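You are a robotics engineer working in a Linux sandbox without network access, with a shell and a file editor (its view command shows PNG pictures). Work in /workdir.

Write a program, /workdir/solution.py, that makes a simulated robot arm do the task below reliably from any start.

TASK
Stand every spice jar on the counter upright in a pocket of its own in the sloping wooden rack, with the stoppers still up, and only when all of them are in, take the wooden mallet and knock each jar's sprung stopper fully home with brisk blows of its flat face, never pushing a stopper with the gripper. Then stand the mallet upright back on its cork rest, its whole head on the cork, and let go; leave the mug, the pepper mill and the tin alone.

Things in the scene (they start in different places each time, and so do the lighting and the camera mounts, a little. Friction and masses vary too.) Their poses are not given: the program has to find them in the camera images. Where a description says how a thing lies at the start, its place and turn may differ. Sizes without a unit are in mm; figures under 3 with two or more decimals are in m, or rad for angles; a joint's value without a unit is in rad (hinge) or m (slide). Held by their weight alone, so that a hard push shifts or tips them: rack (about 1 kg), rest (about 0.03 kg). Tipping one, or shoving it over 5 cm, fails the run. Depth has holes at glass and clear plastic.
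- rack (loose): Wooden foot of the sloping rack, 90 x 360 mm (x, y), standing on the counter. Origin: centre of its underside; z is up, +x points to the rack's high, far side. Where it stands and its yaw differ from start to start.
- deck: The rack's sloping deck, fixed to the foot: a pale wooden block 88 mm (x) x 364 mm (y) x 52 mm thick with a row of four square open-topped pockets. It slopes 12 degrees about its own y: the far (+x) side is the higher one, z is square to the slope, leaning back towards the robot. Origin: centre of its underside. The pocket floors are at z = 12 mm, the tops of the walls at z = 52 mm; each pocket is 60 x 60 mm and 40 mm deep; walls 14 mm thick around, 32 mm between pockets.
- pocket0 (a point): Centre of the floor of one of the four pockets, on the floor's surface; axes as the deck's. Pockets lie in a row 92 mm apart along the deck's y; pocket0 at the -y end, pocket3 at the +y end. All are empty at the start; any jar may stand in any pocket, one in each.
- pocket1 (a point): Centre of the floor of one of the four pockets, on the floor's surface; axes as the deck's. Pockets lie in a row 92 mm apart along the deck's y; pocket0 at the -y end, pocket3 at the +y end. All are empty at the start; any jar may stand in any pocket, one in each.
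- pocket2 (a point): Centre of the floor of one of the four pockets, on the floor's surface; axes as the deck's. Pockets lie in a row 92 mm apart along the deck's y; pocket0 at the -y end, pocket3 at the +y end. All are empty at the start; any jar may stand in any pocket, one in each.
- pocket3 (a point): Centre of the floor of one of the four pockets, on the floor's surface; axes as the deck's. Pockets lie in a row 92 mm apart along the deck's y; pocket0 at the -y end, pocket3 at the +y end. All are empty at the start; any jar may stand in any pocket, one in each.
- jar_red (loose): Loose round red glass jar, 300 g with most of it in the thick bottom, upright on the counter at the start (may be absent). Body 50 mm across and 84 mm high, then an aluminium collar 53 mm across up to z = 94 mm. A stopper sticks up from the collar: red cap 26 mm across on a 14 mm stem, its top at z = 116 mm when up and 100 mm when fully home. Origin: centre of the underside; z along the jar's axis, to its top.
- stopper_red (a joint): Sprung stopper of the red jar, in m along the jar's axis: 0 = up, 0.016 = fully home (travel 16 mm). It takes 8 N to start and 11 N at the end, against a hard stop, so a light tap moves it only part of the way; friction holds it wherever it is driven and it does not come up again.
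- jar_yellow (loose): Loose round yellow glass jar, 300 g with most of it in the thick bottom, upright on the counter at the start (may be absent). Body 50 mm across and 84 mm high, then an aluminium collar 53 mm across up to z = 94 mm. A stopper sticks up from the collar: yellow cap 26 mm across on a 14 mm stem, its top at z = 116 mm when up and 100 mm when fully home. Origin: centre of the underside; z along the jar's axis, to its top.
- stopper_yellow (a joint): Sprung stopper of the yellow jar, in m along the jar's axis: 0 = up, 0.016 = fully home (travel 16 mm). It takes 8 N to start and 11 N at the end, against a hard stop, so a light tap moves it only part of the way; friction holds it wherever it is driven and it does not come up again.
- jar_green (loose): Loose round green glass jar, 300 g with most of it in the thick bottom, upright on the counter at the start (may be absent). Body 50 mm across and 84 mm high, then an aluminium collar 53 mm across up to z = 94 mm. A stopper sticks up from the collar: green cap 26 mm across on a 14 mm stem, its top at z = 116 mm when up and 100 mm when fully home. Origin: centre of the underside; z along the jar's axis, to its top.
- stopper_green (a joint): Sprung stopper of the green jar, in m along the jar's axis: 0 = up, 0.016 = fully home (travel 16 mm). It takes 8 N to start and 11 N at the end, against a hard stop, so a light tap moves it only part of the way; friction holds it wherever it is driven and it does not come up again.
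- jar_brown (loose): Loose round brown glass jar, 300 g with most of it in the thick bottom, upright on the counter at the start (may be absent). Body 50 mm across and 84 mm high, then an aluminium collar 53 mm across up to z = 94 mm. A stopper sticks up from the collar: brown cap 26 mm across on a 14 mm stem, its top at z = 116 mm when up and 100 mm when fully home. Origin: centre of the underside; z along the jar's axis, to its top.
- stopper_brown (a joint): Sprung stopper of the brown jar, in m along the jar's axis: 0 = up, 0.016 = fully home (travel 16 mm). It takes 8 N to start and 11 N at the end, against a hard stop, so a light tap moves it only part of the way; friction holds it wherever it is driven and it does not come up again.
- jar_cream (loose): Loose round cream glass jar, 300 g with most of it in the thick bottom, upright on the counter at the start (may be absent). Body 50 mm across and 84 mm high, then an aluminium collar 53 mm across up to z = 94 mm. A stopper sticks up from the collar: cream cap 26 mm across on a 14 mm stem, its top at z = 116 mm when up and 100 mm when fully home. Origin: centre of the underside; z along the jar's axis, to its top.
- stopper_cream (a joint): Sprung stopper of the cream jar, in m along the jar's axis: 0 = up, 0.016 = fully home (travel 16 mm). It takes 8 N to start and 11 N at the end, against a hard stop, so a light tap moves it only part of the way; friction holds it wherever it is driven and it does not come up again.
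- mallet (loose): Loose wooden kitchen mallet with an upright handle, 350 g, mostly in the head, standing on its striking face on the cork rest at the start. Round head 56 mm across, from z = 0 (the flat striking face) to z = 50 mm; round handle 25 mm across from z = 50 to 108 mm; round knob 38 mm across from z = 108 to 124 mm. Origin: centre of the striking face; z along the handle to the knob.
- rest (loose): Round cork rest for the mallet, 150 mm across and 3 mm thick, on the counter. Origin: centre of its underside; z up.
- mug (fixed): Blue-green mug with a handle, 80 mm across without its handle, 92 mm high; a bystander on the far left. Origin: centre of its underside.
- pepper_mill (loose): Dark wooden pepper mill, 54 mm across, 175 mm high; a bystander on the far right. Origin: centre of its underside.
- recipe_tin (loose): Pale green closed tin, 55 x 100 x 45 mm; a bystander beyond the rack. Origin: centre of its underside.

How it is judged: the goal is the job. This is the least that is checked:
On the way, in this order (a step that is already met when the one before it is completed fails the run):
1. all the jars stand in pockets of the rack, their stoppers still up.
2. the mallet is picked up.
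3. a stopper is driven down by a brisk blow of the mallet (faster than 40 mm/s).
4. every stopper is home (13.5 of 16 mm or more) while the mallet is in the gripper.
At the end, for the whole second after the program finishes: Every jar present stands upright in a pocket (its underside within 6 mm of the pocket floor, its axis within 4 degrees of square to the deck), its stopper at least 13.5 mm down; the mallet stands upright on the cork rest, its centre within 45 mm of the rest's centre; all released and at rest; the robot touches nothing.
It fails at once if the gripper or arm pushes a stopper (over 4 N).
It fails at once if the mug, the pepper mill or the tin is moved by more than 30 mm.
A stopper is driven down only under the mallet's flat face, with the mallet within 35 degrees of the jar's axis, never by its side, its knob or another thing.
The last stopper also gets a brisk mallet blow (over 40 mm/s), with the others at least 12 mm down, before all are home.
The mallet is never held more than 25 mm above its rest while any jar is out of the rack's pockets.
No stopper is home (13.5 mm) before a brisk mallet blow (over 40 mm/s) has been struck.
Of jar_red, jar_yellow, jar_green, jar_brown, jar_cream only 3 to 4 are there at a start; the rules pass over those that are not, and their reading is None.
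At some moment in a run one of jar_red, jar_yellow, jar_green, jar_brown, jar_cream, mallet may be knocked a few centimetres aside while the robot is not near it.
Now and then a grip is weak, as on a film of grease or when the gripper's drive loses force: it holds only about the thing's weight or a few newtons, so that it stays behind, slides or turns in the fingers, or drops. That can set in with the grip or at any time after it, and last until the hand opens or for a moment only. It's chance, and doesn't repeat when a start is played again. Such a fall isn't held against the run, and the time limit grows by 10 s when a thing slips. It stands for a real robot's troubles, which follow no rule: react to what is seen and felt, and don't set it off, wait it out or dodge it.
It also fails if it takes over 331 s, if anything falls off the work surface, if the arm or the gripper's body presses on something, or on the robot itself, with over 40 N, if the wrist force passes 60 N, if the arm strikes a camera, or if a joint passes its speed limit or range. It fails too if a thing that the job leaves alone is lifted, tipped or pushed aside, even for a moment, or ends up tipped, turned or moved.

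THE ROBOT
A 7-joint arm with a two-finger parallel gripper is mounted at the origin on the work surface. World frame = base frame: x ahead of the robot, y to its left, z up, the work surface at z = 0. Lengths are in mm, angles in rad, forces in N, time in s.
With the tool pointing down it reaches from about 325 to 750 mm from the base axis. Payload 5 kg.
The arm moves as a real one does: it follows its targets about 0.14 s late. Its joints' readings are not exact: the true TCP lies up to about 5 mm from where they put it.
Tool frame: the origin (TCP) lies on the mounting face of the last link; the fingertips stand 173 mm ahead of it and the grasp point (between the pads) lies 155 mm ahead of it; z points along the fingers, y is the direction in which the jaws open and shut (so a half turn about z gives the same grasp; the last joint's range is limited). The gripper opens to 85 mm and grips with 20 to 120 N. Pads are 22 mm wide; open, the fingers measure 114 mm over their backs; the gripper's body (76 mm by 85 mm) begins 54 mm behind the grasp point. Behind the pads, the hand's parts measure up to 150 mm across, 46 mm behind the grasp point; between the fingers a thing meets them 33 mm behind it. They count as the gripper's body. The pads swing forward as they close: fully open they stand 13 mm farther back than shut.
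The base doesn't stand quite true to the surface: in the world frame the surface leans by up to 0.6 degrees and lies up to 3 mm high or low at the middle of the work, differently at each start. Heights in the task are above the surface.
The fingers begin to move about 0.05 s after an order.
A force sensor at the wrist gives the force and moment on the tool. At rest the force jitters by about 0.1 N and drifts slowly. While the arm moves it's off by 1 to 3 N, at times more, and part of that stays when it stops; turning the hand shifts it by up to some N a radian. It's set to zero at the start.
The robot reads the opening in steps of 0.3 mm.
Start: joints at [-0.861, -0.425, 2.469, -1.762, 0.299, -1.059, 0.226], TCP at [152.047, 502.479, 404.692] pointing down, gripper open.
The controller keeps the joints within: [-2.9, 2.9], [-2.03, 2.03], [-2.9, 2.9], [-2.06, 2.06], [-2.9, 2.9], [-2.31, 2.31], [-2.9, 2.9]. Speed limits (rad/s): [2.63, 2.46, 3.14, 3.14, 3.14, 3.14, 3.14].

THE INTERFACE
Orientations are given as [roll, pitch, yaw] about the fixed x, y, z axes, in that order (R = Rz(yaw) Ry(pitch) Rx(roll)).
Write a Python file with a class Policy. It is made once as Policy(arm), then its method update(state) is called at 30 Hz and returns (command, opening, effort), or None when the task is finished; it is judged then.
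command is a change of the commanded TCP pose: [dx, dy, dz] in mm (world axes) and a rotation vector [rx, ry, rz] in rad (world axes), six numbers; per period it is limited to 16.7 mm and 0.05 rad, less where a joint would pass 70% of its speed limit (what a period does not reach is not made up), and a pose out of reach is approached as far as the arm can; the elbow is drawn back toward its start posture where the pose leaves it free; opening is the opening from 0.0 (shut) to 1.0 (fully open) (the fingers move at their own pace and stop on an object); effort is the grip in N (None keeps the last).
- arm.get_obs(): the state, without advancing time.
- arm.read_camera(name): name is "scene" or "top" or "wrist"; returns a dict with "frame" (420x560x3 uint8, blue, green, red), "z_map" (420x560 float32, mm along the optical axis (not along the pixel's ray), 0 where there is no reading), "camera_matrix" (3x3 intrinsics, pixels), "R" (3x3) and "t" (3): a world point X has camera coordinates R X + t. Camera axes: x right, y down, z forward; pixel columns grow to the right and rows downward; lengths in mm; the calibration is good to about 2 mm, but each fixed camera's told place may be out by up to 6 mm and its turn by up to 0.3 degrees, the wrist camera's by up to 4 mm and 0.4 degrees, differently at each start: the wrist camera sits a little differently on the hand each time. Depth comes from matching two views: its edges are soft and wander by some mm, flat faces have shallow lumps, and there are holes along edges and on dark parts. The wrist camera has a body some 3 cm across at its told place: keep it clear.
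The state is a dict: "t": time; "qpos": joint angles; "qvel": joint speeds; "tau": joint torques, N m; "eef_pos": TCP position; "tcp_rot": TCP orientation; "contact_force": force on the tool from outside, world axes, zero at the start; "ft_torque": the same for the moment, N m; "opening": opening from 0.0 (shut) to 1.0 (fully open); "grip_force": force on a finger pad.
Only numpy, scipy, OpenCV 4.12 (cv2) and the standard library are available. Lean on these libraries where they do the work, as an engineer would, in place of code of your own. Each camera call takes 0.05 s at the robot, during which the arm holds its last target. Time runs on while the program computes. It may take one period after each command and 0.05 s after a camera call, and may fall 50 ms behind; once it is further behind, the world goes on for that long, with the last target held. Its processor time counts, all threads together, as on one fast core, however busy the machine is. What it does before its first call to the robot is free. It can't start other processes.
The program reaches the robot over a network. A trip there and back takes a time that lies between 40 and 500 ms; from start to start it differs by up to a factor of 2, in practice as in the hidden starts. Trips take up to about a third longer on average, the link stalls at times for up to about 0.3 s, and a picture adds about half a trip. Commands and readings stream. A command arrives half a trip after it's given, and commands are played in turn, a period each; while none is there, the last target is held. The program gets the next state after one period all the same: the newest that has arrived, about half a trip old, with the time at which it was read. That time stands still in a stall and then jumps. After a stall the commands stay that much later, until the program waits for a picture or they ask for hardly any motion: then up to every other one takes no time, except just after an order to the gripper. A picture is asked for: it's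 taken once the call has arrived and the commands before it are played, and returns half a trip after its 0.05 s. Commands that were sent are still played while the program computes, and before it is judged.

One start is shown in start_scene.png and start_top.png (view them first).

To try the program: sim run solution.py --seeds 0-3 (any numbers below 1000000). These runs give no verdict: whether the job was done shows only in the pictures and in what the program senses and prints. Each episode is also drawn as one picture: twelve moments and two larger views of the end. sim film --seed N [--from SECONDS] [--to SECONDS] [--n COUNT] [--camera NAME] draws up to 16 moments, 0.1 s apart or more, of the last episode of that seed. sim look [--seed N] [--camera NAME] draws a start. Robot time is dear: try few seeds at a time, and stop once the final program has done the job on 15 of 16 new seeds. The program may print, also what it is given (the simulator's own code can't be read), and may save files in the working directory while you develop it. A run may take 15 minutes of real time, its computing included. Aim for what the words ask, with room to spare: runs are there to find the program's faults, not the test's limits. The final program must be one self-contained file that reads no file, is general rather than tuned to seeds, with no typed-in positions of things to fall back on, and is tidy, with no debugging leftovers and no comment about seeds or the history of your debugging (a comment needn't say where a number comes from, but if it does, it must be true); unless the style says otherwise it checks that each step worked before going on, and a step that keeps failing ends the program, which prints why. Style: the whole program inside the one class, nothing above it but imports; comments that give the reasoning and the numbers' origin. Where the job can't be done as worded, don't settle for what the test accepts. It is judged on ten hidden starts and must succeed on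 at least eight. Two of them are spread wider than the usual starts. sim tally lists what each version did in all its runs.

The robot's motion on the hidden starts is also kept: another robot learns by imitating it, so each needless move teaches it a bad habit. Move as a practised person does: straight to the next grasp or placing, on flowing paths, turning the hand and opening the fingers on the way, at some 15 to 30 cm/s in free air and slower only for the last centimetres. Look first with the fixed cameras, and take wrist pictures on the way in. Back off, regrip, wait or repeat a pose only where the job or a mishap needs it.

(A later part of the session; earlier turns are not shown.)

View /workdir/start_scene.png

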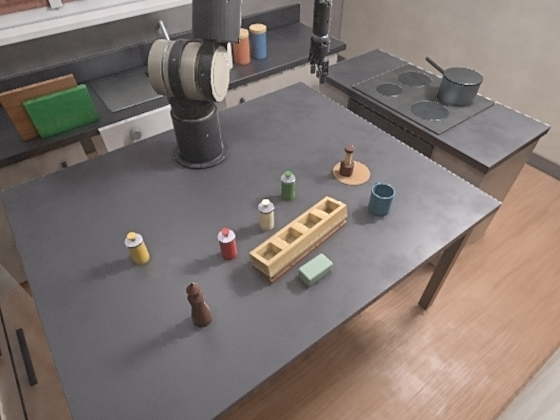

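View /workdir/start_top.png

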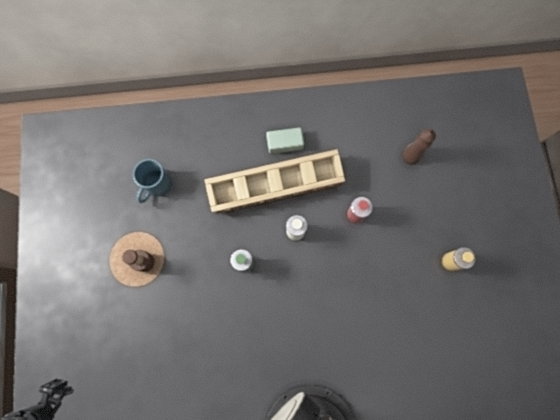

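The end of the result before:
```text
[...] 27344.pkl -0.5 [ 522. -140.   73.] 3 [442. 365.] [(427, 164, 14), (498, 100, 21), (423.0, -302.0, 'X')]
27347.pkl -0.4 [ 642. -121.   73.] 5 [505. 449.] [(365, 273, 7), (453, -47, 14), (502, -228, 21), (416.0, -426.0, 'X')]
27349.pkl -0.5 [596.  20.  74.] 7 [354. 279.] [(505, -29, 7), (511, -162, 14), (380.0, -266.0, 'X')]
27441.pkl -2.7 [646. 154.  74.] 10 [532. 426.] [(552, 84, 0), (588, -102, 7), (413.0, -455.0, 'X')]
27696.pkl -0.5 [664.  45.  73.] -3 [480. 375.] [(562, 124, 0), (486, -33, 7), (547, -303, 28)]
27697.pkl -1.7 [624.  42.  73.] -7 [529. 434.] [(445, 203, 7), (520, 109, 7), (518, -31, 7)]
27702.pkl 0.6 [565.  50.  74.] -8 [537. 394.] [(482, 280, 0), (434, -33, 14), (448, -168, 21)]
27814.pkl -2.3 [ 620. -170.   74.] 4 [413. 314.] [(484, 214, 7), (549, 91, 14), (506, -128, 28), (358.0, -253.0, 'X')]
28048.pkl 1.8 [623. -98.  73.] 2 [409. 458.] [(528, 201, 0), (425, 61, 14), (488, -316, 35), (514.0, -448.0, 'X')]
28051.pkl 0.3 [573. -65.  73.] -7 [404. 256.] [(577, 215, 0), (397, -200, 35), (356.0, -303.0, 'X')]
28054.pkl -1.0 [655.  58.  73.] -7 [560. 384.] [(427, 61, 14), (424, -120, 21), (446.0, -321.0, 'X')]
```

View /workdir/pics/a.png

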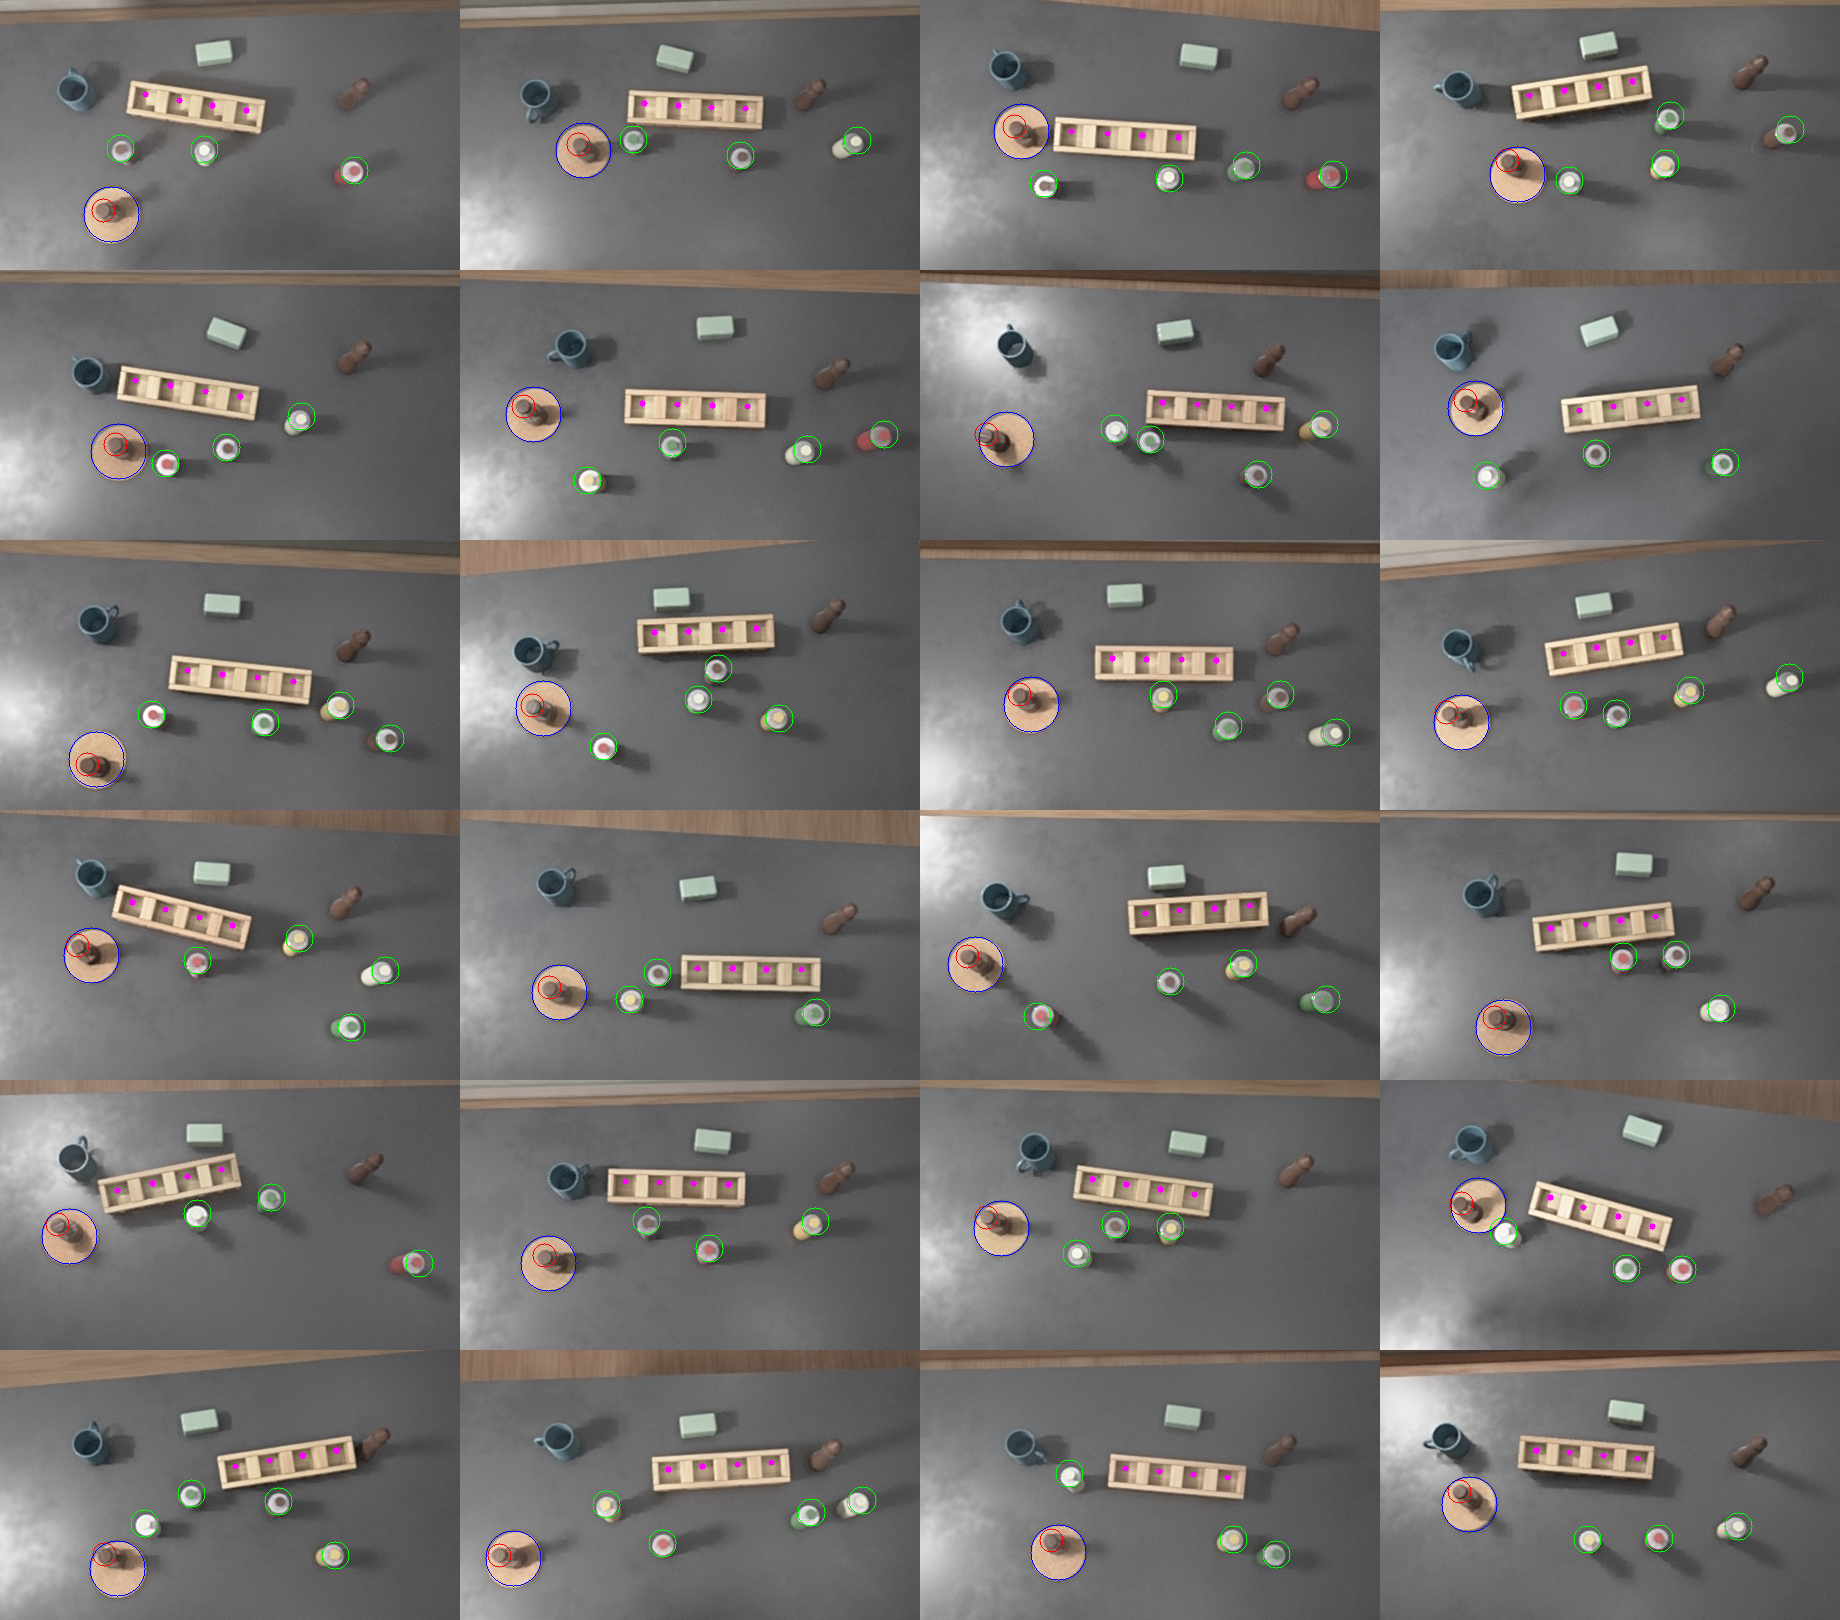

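```bash
cd /workdir; PYTHONPATH=dev python3 - <<'E'
from ed import *
rep("        for remaining in (8, 7, 6, 5, 4, 3, 2, 1, 1, 1):\n","        here = self._measured_pose()[0]\n        bow = self._bow(here, points)\n        for step in range(1, 12):\n            share, remaining = min(step / 8, 1), max(9 - step, 1)\n")
rep('''            error = np.c_[(points - pos) / 300, Rotation.from_matrix(rots @ rot.transpose(0, 2, 1)).as_rotvec()]
''','''            target = here + share * (points - here) + 4 * share * (1 - share) * bow
            turn = Rotation.from_matrix(rots @ rot.transpose(0, 2, 1)).as_rotvec()
            error = np.c_[(target - pos) / 300, turn / remaining]
''')
rep("wanted = error[..., None] / remaining - jacobian @ pull","wanted = error[..., None] - jacobian @ pull")
rep("Leads a model of the arm straight to each pose","Leads a model of the arm to each pose")
rep('''            arcs.append((rise + extra, np.vstack([self.pos, curve])))
''','''            arcs.append((rise + extra, np.vstack([self.pos, curve + bow])))
''')
rep('''        arcs = []
''','''        share = self._ease(np.linspace(0, 1, self.CURVE_POINTS), (0, 1))[:, None]
        bow = 4 * share * (1 - share) * self._bow(self.pos, goal[None])
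        arcs = []
''')
rep('''    @staticmethod
    def _bezier(a, b, c, d):
        u = np.linspace(0, 1, 33)[:, None]''','''    @staticmethod
    def _bow(start, goals):
        """How far the middle of each way must bow outwards not to fold the arm up near its base."""
        middles = (start + goals) / 2 * [1, 1, 0]
        reach = np.linalg.norm(middles, axis=1, keepdims=True)
        wanted = np.minimum((np.hypot(*start[:2]) + np.hypot(goals[:, :1], goals[:, 1:2])) / 2, 520)
        return middles / reach * np.maximum(wanted - reach, 0)

    def _bezier(self, a, b, c, d):
        u = np.linspace(0, 1, self.CURVE_POINTS)[:, None]''')
rep("    TRIES = 8\n","    TRIES = 8\n    CURVE_POINTS = 33\n")
save()
E
cd dev; cat > plan.py <<'E'
from off import *
from ctl import fk
def goto(p,pos,R):
    from scipy.spatial.transform import Slerp
    q=np.array(p.state['qpos']);p0,R0,_=fk(q);sl=Slerp([0,1],Ro.from_matrix([R0,R]));bow=p._bow(p0,pos[None])[0]
    for u in np.r_[np.linspace(0,1,25),1,1]:
        a,Rr,J=fk(q);Ji=np.linalg.pinv(J);cr=np.sign(q)*np.maximum(abs(q)-p.JOINT_RANGE+.2,0)*[0,0,1,0,1,0,1]
        q=q+Ji@np.r_[(p0+u*(pos-p0)+4*u*(1-u)*bow-a)/300,(sl(u)*Ro.from_matrix(Rr).inv()).as_rotvec()]+(np.eye(7)-Ji@J)@(.02*(p.start_joints-q)-cr)
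    p.state=dict(p.state,qpos=q,eef_pos=pos-155*R[:,2],tcp_rot=Ro.from_matrix(R).as_euler('xyz'));p.pos,p.rot=pos,R;return q
for f in sorted(glob.glob('../data/c*.pkl')):
    d=pickle.load(open(f,'rb'));d['scene']=d['top'];p=Policy(Arm(d));p._calibrate_wrist_camera();p._survey();o=[];n=p.rack.rot[:,2]
    while True:
        loose=[j for j in p.jars if j.pocket is None]
        j=min(loose,key=lambda j:np.linalg.norm(j.base-p.pos)) if loose else p.mallet
        try:R=p._plan_grasp(j,[])
        except p.Failure:o.append('X%s'%j.base[:2].round());break
        lean=round(57.3*p._angle(-R[:,2],p.UP));q=goto(p,p._grip_point(j),R);p.held=j;p.in_hand=(j.base-p.pos)@R,j.axis@R
        if loose:k=p._pocket_for(j);B=[p._pocket_floor(k)+h*n for h in(0,65)]
        else:row=sorted(p.jars,key=lambda j:-j.pocket);B=[x.base+h*n for x in(row[0],row[-1]) for h in(100,155)]
        L=p._plan_at_rack(B);spin=round(57.3*np.arctan2(L[:,1]@p.rack.rot[:,0],-L[:,1]@p.rack.rot[:,1]));w=[];room=99
        for b in B:
            pos,R2=p._carry_pose(b,n,L);w.append(goto(p,pos,R2));room=min(room,p._clearance(pos[None],R2[None],74,j).min())
        w=np.array(w);o.append('%d/%d q1 %.2f q4 %.2f,%.2f r%.0f'%(lean,spin,min(q[0],w[:,0].min()),min(q[3],w[:,3].min()),w[:,3].max(),room));p.held=None
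        if not loose:break
        j.pocket=k;j.base=B[0];j.axis=n
    print(f[-9:-4],' | '.join(o))
E
python3 plan.py
```

```text
26285 0/0 q1 -1.99 q4 -1.60,-1.43 r36 | 0/0 q1 -2.19 q4 -1.84,-1.72 r36 | 0/-30 q1 -2.86 q4 -1.78,-1.76 r19 | 7/0 q1 -2.28 q4 -1.89,-1.18 r84
26286 0/0 q1 -2.10 q4 -1.65,-1.60 r36 | 0/0 q1 -2.54 q4 -1.85,-1.69 r36 | 35/60 q1 -2.78 q4 -1.74,-1.31 r17 | 0/0 q1 -2.47 q4 -1.65,-1.57 r84
26287 7/0 q1 -1.79 q4 -1.88,-1.79 r36 | 14/-30 q1 -2.34 q4 -1.85,-1.76 r21 | 7/-30 q1 -2.76 q4 -1.94,-1.92 r21 | 35/60 q1 -2.78 q4 -1.81,-1.77 r17 | 7/0 q1 -2.06 q4 -1.93,-1.75 r84
26288 14/0 q1 -2.16 q4 -1.86,-1.17 r36 | 0/0 q1 -2.60 q4 -1.63,-1.61 r36 | 7/30 q1 -2.52 q4 -1.88,-1.48 r17 | 35/60 q1 -2.81 q4 -1.65,-1.23 r17 | 0/0 q1 -2.39 q4 -1.82,-1.52 r84
26637 14/0 q1 -2.11 q4 -1.89,-1.46 r36 | 14/-30 q1 -2.28 q4 -1.84,-1.63 r21 | 0/-30 q1 -2.58 q4 -1.96,-1.94 r19 | 7/0 q1 -2.07 q4 -1.82,-1.59 r84
26640 7/0 q1 -1.95 q4 -1.97,-1.79 r36 | 7/-30 q1 -2.11 q4 -1.91,-1.85 r21 | 0/-30 q1 -2.76 q4 -2.00,-1.98 r19 | 35/60 q1 -2.85 q4 -1.75,-1.72 r17 | 7/0 q1 -2.33 q4 -1.80,-1.75 r84
26643 7/0 q1 -2.27 q4 -1.84,-1.83 r36 | 7/-30 q1 -2.50 q4 -1.89,-1.76 r21 | 7/30 q1 -2.81 q4 -1.91,-1.76 r17 | 35/60 q1 -2.81 q4 -1.69,-1.66 r17 | 0/0 q1 -2.81 q4 -1.98,-1.62 r84
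26646 7/-15 q1 -2.05 q4 -1.96,-1.94 r34 | 14/-30 q1 -2.38 q4 -1.93,-1.75 r21 | 0/0 q1 -2.81 q4 -1.93,-1.83 r36 | 7/0 q1 -2.60 q4 -1.96,-1.65 r84
26914 0/0 q1 -1.93 q4 -1.91,-1.88 r36 | 7/30 q1 -2.41 q4 -1.91,-1.84 r17 | 0/-30 q1 -2.81 q4 -1.95,-1.93 r19 | 21/60 q1 -2.85 q4 -1.91,-1.82 r28 | 7/0 q1 -2.40 q4 -1.87,-1.69 r84
26992 14/0 q1 -2.38 q4 -1.84,-1.18 r36 | 0/0 q1 -2.55 q4 -1.69,-1.58 r36 | 7/30 q1 -2.42 q4 -1.84,-1.48 r17 | 7/30 q1 -2.76 q4 -1.92,-1.39 r17 | 0/0 q1 -2.65 q4 -1.58,-1.47 r84
26995 0/0 q1 -2.25 q4 -1.92,-1.83 r36 | 7/30 q1 -2.61 q4 -1.94,-1.76 r17 | 0/-30 q1 -2.85 q4 -1.86,-1.84 r19 | 28/60 q1 -2.85 q4 -1.99,-1.65 r23 | 0/0 q1 -2.42 q4 -1.83,-1.76 r84
26998 0/0 q1 -2.11 q4 -1.91,-1.70 r36 | 7/-30 q1 -2.35 q4 -1.91,-1.52 r21 | 0/-30 q1 -2.66 q4 -1.76,-1.64 r19 | 35/60 q1 -2.85 q4 -1.68,-1.35 r17 | 0/0 q1 -2.58 q4 -1.69,-1.51 r84
27110 0/0 q1 -2.03 q4 -1.89,-1.40 r36 | 0/30 q1 -2.64 q4 -1.64,-1.63 r19 | 14/45 q1 -2.82 q4 -1.95,-1.48 r25 | 28/60 q1 -2.81 q4 -1.61,-1.42 r23 | 0/0 q1 -1.93 q4 -1.88,-1.33 r84
27344 14/0 q1 -2.20 q4 -1.90,-1.88 r32 | 7/-30 q1 -2.39 q4 -1.97,-1.95 r21 | 0/-45 q1 -2.81 q4 -1.86,-1.81 r35 | 14/0 q1 -2.76 q4 -1.89,-1.51 r84
27347 7/0 q1 -2.31 q4 -1.95,-1.61 r36 | 7/-30 q1 -2.50 q4 -1.95,-1.53 r21 | 0/-30 q1 -2.70 q4 -1.76,-1.59 r19 | 28/60 q1 -2.84 q4 -1.90,-1.44 r23 | 0/0 q1 -2.80 q4 -1.77,-1.37 r71
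27349 0/0 q1 -2.26 q4 -1.93,-1.91 r36 | 0/30 q1 -2.61 q4 -1.91,-1.89 r19 | 7/-30 q1 -2.79 q4 -1.96,-1.59 r21 | 7/0 q1 -2.44 q4 -1.97,-1.58 r84
27441 0/0 q1 -2.15 q4 -1.74,-1.63 r36 | 0/30 q1 -2.56 q4 -1.68,-1.67 r19 | 28/60 q1 -2.87 q4 -1.92,-1.36 r23 | 0/0 q1 -2.21 q4 -1.63,-1.59 r84
27696 0/0 q1 -2.14 q4 -1.66,-1.61 r36 | 7/-30 q1 -2.36 q4 -1.84,-1.48 r21 | 0/-30 q1 -2.84 q4 -1.65,-1.63 r19 | 0/0 q1 -2.33 q4 -1.66,-1.58 r84
27697 7/0 q1 -2.06 q4 -1.83,-1.44 r36 | 0/-30 q1 -2.03 q4 -1.83,-1.72 r19 | 0/-30 q1 -2.26 q4 -1.87,-1.80 r19 | 0/0 q1 -2.00 q4 -1.84,-1.58 r84
27702 0/0 q1 -1.80 q4 -1.81,-1.80 r36 | 14/0 q1 -2.34 q4 -1.88,-1.72 r36 | 7/-30 q1 -2.59 q4 -1.91,-1.89 r21 | 7/0 q1 -2.09 q4 -1.93,-1.60 r84
27814 0/0 q1 -2.32 q4 -1.86,-1.84 r36 | 0/0 q1 -2.77 q4 -1.88,-1.62 r36 | 14/60 q1 -2.84 q4 -1.96,-1.50 r34 | 0/30 q1 -2.55 q4 -1.78,-1.76 r19 | 0/0 q1 -2.90 q4 -1.89,-1.36 r71
28048 0/0 q1 -2.16 q4 -1.84,-1.82 r36 | 14/-30 q1 -2.52 q4 -1.89,-1.44 r21 | 0/-30 q1 -2.84 q4 -1.71,-1.70 r19 | 35/60 q1 -2.81 q4 -1.71,-1.48 r17 | 0/0 q1 -2.69 q4 -1.81,-1.54 r84
28051 0/0 q1 -2.00 q4 -1.92,-1.90 r36 | 14/0 q1 -2.68 q4 -1.88,-1.64 r36 | 14/45 q1 -2.81 q4 -1.97,-1.78 r25 | 7/0 q1 -2.49 q4 -1.87,-1.71 r84
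28054 14/0 q1 -2.28 q4 -1.88,-1.24 r36 | 14/45 q1 -2.50 q4 -1.87,-1.44 r25 | 0/-30 q1 -2.83 q4 -1.74,-1.70 r19 | 0/0 q1 -2.24 q4 -1.74,-1.59 r84
```

```bash
cd /workdir && wc solution.py && sed -n 1,380p solution.py
```

```bash
cd /workdir && sed -n 381,740p solution.py
```

```bash
cd /workdir && sed -n 741,1200p solution.py; cat dev/wrap.py; sim tally
```

```text
 1213  8351 66863 solution.py
import itertools
from types import SimpleNamespace

import cv2
import numpy as np
from scipy import ndimage, special
from scipy.optimize import least_squares, linear_sum_assignment
from scipy.spatial.transform import Rotation


class Policy:
    """Racks the spice jars, knocks their stoppers home and puts the mallet back.

    The top camera gives the layout to about a centimetre. Everything finer comes from
    wrist pictures taken on the way in. They show the held thing and its goal together,
    so the errors of the camera's mount and of the joint readings cancel.

    The job is one generator that yields a command per period. Lengths are in mm. A pose
    of the hand is its grasp point and a rotation matrix; a pose of a jar or the mallet
    is the centre of its underside (base) and its axis.
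    """

    class Failure(Exception):
        """A step keeps failing: the program ends."""

    class NoGrasp(Failure):
        """There is no safe way to grasp a thing as it lies now."""

    class Mishap(Exception):
        """The thing being handled is not in the fingers and has to be sought again."""

    DT = 1 / 30
    UP = np.array([0.0, 0.0, 1.0])
    TRIES = 8
    CURVE_POINTS = 33

    # The arm. Joint axes and link vectors are fitted to logged joint and TCP readings;
    # the last link reaches on to the grasp point. The limits are the task's.
    GRASP_POINT = 155.0
    JOINT_AXES = np.array([[0, 0, 1], [0, 1, 0], [0, 0, 1], [0, -1, 0],
                           [0, 0, 1], [0, -1, 0], [0, 0, 1]], float)
    LINKS = np.array([[0, 110.5, 362.65], [0, 0, 421.18], [0, -95.67, 0], [0, 0, 340.23],
                      [0, -69.2, 0], [0, 0, 199.51], [0, 0, GRASP_POINT]])
    JOINT_RANGE = np.array([2.9, 2.03, 2.9, 2.06, 2.9, 2.31, 2.9])
    JOINT_SPEED = np.array([2.63, 2.46, 3.14, 3.14, 3.14, 3.14, 3.14])
    JAW = 85.0
    LIGHT_GRIP = 20.0
    # Near a limit the controller swings the elbow about and the hand strays by millimetres,
    # so a margin is sought. That swing lets it take poses for which the plain solution would
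    # have the first joint or the elbow a little past its limit; beyond that it stops short.
    JOINT_MARGIN = np.array([0.09, 0.15, 0.15, 0.1, 0.15, 0.15, 0.15])
    JOINT_EXCESS = np.array([0.07, 0.0, 0.0, 0.14, 0.0, 0.0, 0.0])

    # Pace in free air. The arm rings by a few mm after a sharp stop, so it is kept gentle.
    SPEED = 270.0
    ACCELERATION = 750.0
    TURN_RATE = 1.1

    # Shapes from the task, as stacked cylinders (radius, bottom, top). `flat` is the part
    # whose top shows below the topmost disc; `sink` is how far that disc may be driven in.
    # A hold is (height on the axis, width there). A jar is held by its collar, which leaves
    # its stopper 8 mm short of the 33 mm at which it would meet the hand. The mallet is held
    # by its knob, since the knob leaves the pads no room on the handle. `heavy_end` is only
    # for turning a fallen thing round. The efforts are modest, so that in a collision the
    # thing slides in the fingers (at about 1.1 times the grip) before the wrist is at 60 N.
    JAR = SimpleNamespace(
        name="jar", parts=np.array([(25, 0, 84), (26.5, 84, 94), (7, 94, 110), (13, 110, 116)]),
        flat=1, sink=16.0, height=116.0, top_end=(91.0, 53.0), heavy_end=(28.0, 50.0), effort=32.0)
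    MALLET = SimpleNamespace(
        name="mallet", parts=np.array([(28.0, 0, 50), (12.5, 50, 108), (19, 108, 124)]),
        flat=0, sink=0.0, height=124.0, top_end=(113.0, 38.0), heavy_end=(25.0, 56.0), effort=32.0)
    PLAY = 21.0     # the fingers come in this much wider than the thing

    # The deck and the cork, from the task. The rack's frame sits in the middle of its rim.
    SLOPE = np.radians(12)
    DECK_HALF = np.array([44.0, 182.0])
    POCKET_Y = np.array([-138.0, -46.0, 46.0, 138.0])
    POCKET_HALF = 30.0
    POCKET_DEPTH = 40.0
    CORK_RADIUS = 75.0
    CORK_THICKNESS = 3.0

    STANDING_LEAN = np.radians(66)  # the flattest hand that can stand a thing on the counter
    LOOK_BACK = 75.0    # from here a jar shows whole beyond the fingertips
    HOME = 15.0         # stopper travel that counts as fully home, of 16

    def __init__(self, arm):
        self.arm = arm
        self.state = arm.get_obs()
        self.pos, self.rot = self._measured_pose()      # the commanded pose
        self.start_pose = self.pos, self.rot
        self.start_joints = np.array(self.state["qpos"])
        self.opening, self.effort = self.JAW, self.LIGHT_GRIP
        self.squeeze = None         # the height from which to grip harder, and how hard
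        self.held = None            # the thing in the hand
        self.in_hand = None         # its base and axis in the hand's frame
        self.maybe_clipped = False  # the controller may have cut commands short
        self.mount = None           # the wrist camera's told pose in the hand's frame
        self.mount_error = np.zeros(3)
        self.table = np.zeros(3)    # z = a x + b y + c, as the wrist camera last saw it
        self.follow_through = 1.3   # a blow is aimed this far past home, as arm and grip yield
        self.peak_force = 0.0
        self.exit = self.UP, 0.0    # the straight stretch with which the next move begins
        self.jars, self.mallet, self.rack, self.cork, self.bystanders = [], None, None, None, None
        self.steps = self._job()

    def update(self, state):
        self.state = state
        try:
            command = next(self.steps)
        except StopIteration:
            return None
        except self.Failure as reason:
            print(f"Giving up: {reason}")
            return None
        return command, self.opening / self.JAW, self.effort

    # ------------------------------------------------------------------ the job

    def _job(self):
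        self._calibrate_wrist_camera()
        self._survey()
        for _ in range(self.TRIES):
            while loose := [jar for jar in self.jars if jar.pocket is None]:
                jar = min(loose, key=lambda j: (j.put_off, np.linalg.norm(j.base - self.pos)))
                try:
                    yield from self._rack_jar(jar)
                except self.NoGrasp:
                    # There may be room once the other jars are out of the way.
                    jar.put_off += 1
                    if jar.put_off > 2:
                        raise
            grasp = yield from self._approach(self.mallet)
            if self._jars_seen_in_rack():
                break
        else:
            raise self.Failure("the jars do not stay in the rack")
        yield from self._use_mallet(grasp)
        print(f"Done: {len(self.jars)} jars racked, their stoppers home, the mallet on its rest.")

    def _rack_jar(self, jar):
        """Brings one jar into a pocket, from wherever it stands, lies or falls."""
        for _ in range(self.TRIES):
            try:
                grasp = yield from self._approach(jar)
                if jar.pocket is None:
                    yield from self._pick(jar, grasp)
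                    if not (self._stands(jar) and (yield from self._put_in_pocket(self._pocket_for(jar)))):
                        yield from self._put_on_counter(on_cork=False)
            except self.Mishap as reason:
                yield from self._recover(jar, reason)
            if jar.pocket is not None:
                return
        raise self.Failure("a jar could not be brought into the rack")

    def _use_mallet(self, grasp):
        """Strikes all stoppers and returns the mallet. A bad grip is renewed on the rest."""
        mallet = self.mallet
        for _ in range(self.TRIES):
            try:
                yield from self._pick(mallet, grasp)
                upright = self._stands(mallet)
                if upright and not self._all_home():
                    yield from self._strike_all()
                yield from self._put_on_counter(on_cork=upright)
                if upright and self._all_home() and (yield from self._mallet_seen_on_cork()):
                    return
            except self.Mishap as reason:
                yield from self._recover(mallet, reason)
                if self._all_home() and self._mallet_is_on_cork():
                    return
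            grasp = yield from self._approach(mallet)
        raise self.Failure("the stoppers could not be struck home and the mallet put back")

    def _all_home(self):
        return all(jar.sunk >= self.HOME for jar in self.jars)

    def _stands(self, thing):
        return thing.axis[2] > np.cos(np.radians(25))

    def _pocket_for(self, jar):
        """The jar's pocket in the assignment that needs the least carrying."""
        loose = [j for j in self.jars if j.pocket is None]
        free = [k for k in range(4) if all(j.pocket != k for j in self.jars)]
        cost = [[np.sum((j.base - self._pocket_floor(k)) ** 2) for k in free] for j in loose]
        rows, columns = linear_sum_assignment(cost)
        return next(free[c] for r, c in zip(rows, columns) if loose[r] is jar)

    def _pocket_floor(self, k):
        return self.rack.centre + self.rack.rot @ [0, self.POCKET_Y[k], -self.POCKET_DEPTH]

    def _pocket_holding(self, jar):
        """The pocket in which the jar stands square on the floor, or None."""
        for k in range(4):
            offset = (jar.base - self._pocket_floor(k)) @ self.rack.rot
            if (np.abs(offset) < (15, 15, 4)).all() and self._angle(jar.axis, self.rack.rot[:, 2]) < 0.06:
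                return k
        return None

    # ------------------------------------------------------------------ picking and placing

    def _approach(self, thing):
        """Goes to just above the thing, finds it exactly, and returns the pose to grasp it in."""
        refused = []
        rot = self._plan_grasp(thing, refused)
        for _ in range(self.TRIES):
            expected = self._grip_point(thing)
            above = expected + self.LOOK_BACK * self.UP
            yield from self._travel(above, rot, opening=thing.hold[1] + self.PLAY)
            view = yield from self._look()
            if np.linalg.norm(self.pos - above) > 12:
                refused.append(rot)     # the arm could not take this pose
            if not self._locate(thing, view):
                yield from self._search(thing)
                expected = None
            if thing.pocket is not None:
                return None
            point = self._grip_point(thing)
            # The pads must lie flat on the thing: the jaw direction is squared to its axis.
            squared = self._turn_onto(rot[:, 1], rot[:, 1] - (rot[:, 1] @ thing.axis) * thing.axis) @ rot
            if (expected is None or (refused and refused[-1] is rot) or not self._grasp_fits(thing, squared)
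                    or self._pose_cost(point[None], squared[None], thing)[0] == np.inf):
                rot = self._plan_grasp(thing, refused)
            # A standing thing stays put; a lying one may still be rolling.
            elif np.linalg.norm(point - expected) < (90 if self._stands(thing) else 5):
                return point, squared
            else:
                rot = squared
        raise self.NoGrasp(f"no safe grasp of the {thing.kind.name} was found")

    def _grip_point(self, thing):
        return thing.base + thing.hold[0] * thing.axis

    def _grasp_fits(self, thing, rot):
        """Whether this rotation suits the thing's hold, now that the thing has been seen again."""
        lean = self._angle(-rot[:, 2], thing.axis)
        if thing.hold is thing.kind.heavy_end:
            return lean > np.radians(70)
        return lean < (np.radians(42) if self._stands(thing) else self.STANDING_LEAN)

    def _plan_grasp(self, thing, refused):
        """Chooses the hold, and returns the hand's rotation that has room and is easiest on the joints.

        The jaws may take any direction across the thing's axis, and the hand may lean about
        that direction. A little lean keeps the arm off its limits at things near the base or
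        far to the right. A fallen thing needs about 45 degrees, so that the hand is no flatter
        when it is stood up; if that cannot be had, it is first turned round by its heavy end.
        """
        kind = thing.kind
        if self._stands(thing):
            # Without spin, the hand faces as it will at the rack.
            square, spins = self._hand_along(self.rack.rot[:, 0], thing.axis), np.arange(-120, 121, 15)
            choices = [(kind.top_end, (0, 7, 14, 21, 28, 35), 0.0)]
        else:
            # Without spin, the jaws are level.
            square, spins = self._hand_along(self.UP, thing.axis), (-20, -10, 0, 10, 20, 160, 170, 180, 190, 200)
            choices = [(kind.top_end, (-60, -50, -40, -20, 0, 20, 40, 50, 60), 0.0),
                       (kind.heavy_end, (-135, -120, -105, -90, -75, 75, 90, 105, 120, 135), 7.0)]
        best = np.inf, None, None
        for thing.hold, leans, extra in choices:
            spin, lean = np.radians(list(itertools.product(spins, leans))).T
            rots = square @ Rotation.from_euler("ZY", np.c_[spin, -lean]).as_matrix()
            keep = rots[:, 2, 2] < -np.cos(np.radians(53))
            for rot in refused:
                keep &= np.sum(rots * rot, axis=(1, 2)) < 1 + 2 * np.cos(0.2)
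            if not keep.any():
                continue
            rots, spin, lean = rots[keep], spin[keep], lean[keep]
            cost = extra + self._pose_cost(np.tile(self._grip_point(thing), (len(rots), 1)), rots, thing)
            if self._stands(thing):
                cost += 3 * lean + 6 * lean ** 2 + 0.6 * np.abs(spin) + self._cost_at_rack(thing, lean)
            else:
                cost += 1.5 * np.abs(lean) if thing.hold is kind.top_end else 3 * np.abs(np.abs(lean) - np.pi / 2)
            if cost.min() < best[0]:
                best = cost.min(), thing.hold, rots[np.argmin(cost)]
        if best[0] == np.inf:
            thing.hold = kind.top_end
            raise self.NoGrasp(f"the {kind.name} lies where the hand has no room or cannot reach")
        thing.hold = best[1]
        return best[2]

    def _cost_at_rack(self, thing, leans):
        """How much harder each lean of the grasp will be on the joints later, at the rack."""
        normal = self.rack.rot[:, 2]
        if thing is self.mallet:
            points = [jar.base + (100 + thing.hold[0]) * normal for jar in self.jars]
        else:
            points = [self._pocket_floor(self._pocket_for(thing)) + thing.hold[0] * normal]
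        distinct, which = np.unique(leans, return_inverse=True)
        turns = list(itertools.product(np.radians([-60, 0, 60]), -distinct))
        rots = self._hand_along(self.rack.rot[:, 0], normal) @ Rotation.from_euler("ZY", turns).as_matrix()
        cost = self._joint_cost(np.repeat(points, len(rots), axis=0), np.tile(rots, (len(points), 1, 1)), weight=0)
        cost = np.minimum(cost, 10).reshape(len(points), 3, -1).max(axis=0) + [[1.2], [0], [1.2]]
        return cost.min(axis=0)[which]

    def _pose_cost(self, points, rots, thing):
        """How hard each pose at this thing is on the joints and how tight; infinite if impossible."""
        room = self._clearance(points, rots, thing.hold[1] + self.PLAY, thing)
        # Obstacles may be known to only 10 mm, so room is sought up to 20 mm.
        cost = self._joint_cost(points, rots) + 0.25 * np.maximum(20 - room[:, :-1].min(axis=1), 0)
        return np.where(room.min(axis=1) > 0, cost + 0.5 * np.maximum(5 - room.min(axis=1), 0), np.inf)

    def _pick(self, thing, grasp):
        point, rot = grasp
        width = thing.hold[1]
        # Any shift to the side is made at the top, before the fingers are beside the thing.
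        above = point + 45 * self.UP
        path = np.vstack([self._bezier(self.pos, self.pos, above + 15 * self.UP, above), point])
        if not ((yield from self._follow(path, rot, turn=(0, 0.4), speed=200, taper=(18, 4.5), guard=12))
                and (yield from self._settle(2.5))):
            raise self.Mishap("could not be reached")
        # The pads swing forward as they shut and press the thing onto the counter with about
        # the grip's force: close slowly and lightly, and squeeze once the lift has begun. They
        # are told to stop 9 mm inside the thing, so they cannot shut on a stopper if it slips.
        self.effort = self.LIGHT_GRIP
        while self.opening > width - 9:
            self.opening -= 4.0 if self.opening > width + 8 else 1.8
            yield from self._wait(self.DT)
        for _ in range(15):
            if self.state["grip_force"] > 10:
                break
            yield from self._wait(self.DT)
        self.held = thing
        self.in_hand = (thing.base - self.pos) @ self.rot, thing.axis @ self.rot
        # A lying thing hangs out sideways from the pads and needs much more grip.
        self.squeeze = self.pos[2] + 7, thing.kind.effort if self._stands(thing) else 100.0
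        # A thing that has fallen may be wedged somewhere, and must first rise well clear.
        self.exit = self.UP, 50.0 if thing.base[2] > 15 else 15.0

    def _carry_pose(self, base, axis, like):
        """The hand's pose, nearest in turn to `like`, that gives the held thing this pose."""
        rot = self._turn_onto(like @ self.in_hand[1], axis) @ like
        return base - rot @ self.in_hand[0], rot

    def _plan_at_rack(self, bases):
        """The hand's rotation for holding the thing square to the deck at all of these places.

        With the camera on the deck's far side it sees the whole row, so the hand is spun
        away from that only as far as reach and room demand.
        """
        normal = self.rack.rot[:, 2]
        spins = np.radians(np.arange(-90, 91, 15))
        facing = self._carry_pose(bases[0], normal, self._hand_along(self.rack.rot[:, 0], normal))[1]
        rots = Rotation.from_rotvec(np.outer(spins, normal)).as_matrix() @ facing
        points = np.vstack([base - rots @ self.in_hand[0] for base in bases])
        cost = self._pose_cost(points, np.tile(rots, (len(bases), 1, 1)), self.held)
        return rots[np.argmin(np.minimum(cost, 50).reshape(len(bases), -1).sum(axis=0) / len(bases) + 1.2 * np.abs(spins))]

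    def _put_in_pocket(self, k):
        jar = self.held

        def goal(view):
            if view is not None:
                self._fit_rack(view)
            return self._pocket_floor(k), self.rack.rot[:, 2]

        normal = self.rack.rot[:, 2]
        like = self._plan_at_rack([self._pocket_floor(k) + h * normal for h in (0, 65)])
        if not (yield from self._put_down(goal, like, normal, self.POCKET_DEPTH + 28)):
            return False
        jar.pocket = k
        return True

    def _put_on_counter(self, on_cork):
        """Stands the held thing on the cork or on a free spot; lays it there if it is held too flat."""
        thing = self.held
        lying = self._angle(self.in_hand[1], -self.UP) > self.STANDING_LEAN + 0.1
        spot, heading, like = self._plan_on_counter(self.cork[None] if on_cork else self._free_spots(), lying)

        def goal(view):
            if on_cork and view is not None:
                self._find_cork(view)
            return self._resting_pose(self.cork if on_cork else spot, heading, on_cork * self.CORK_THICKNESS)

        if not (yield from self._put_down(goal, like, self.UP, 35)):
            raise self.Failure(f"the {thing.kind.name} could not be put down on the counter")

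    def _resting_pose(self, spot, heading, rise=0.0):
        """Base and axis of the held thing standing on a spot, or lying on it along a heading."""
        floor = np.r_[spot, self.table @ np.r_[spot, 1] + rise]
```

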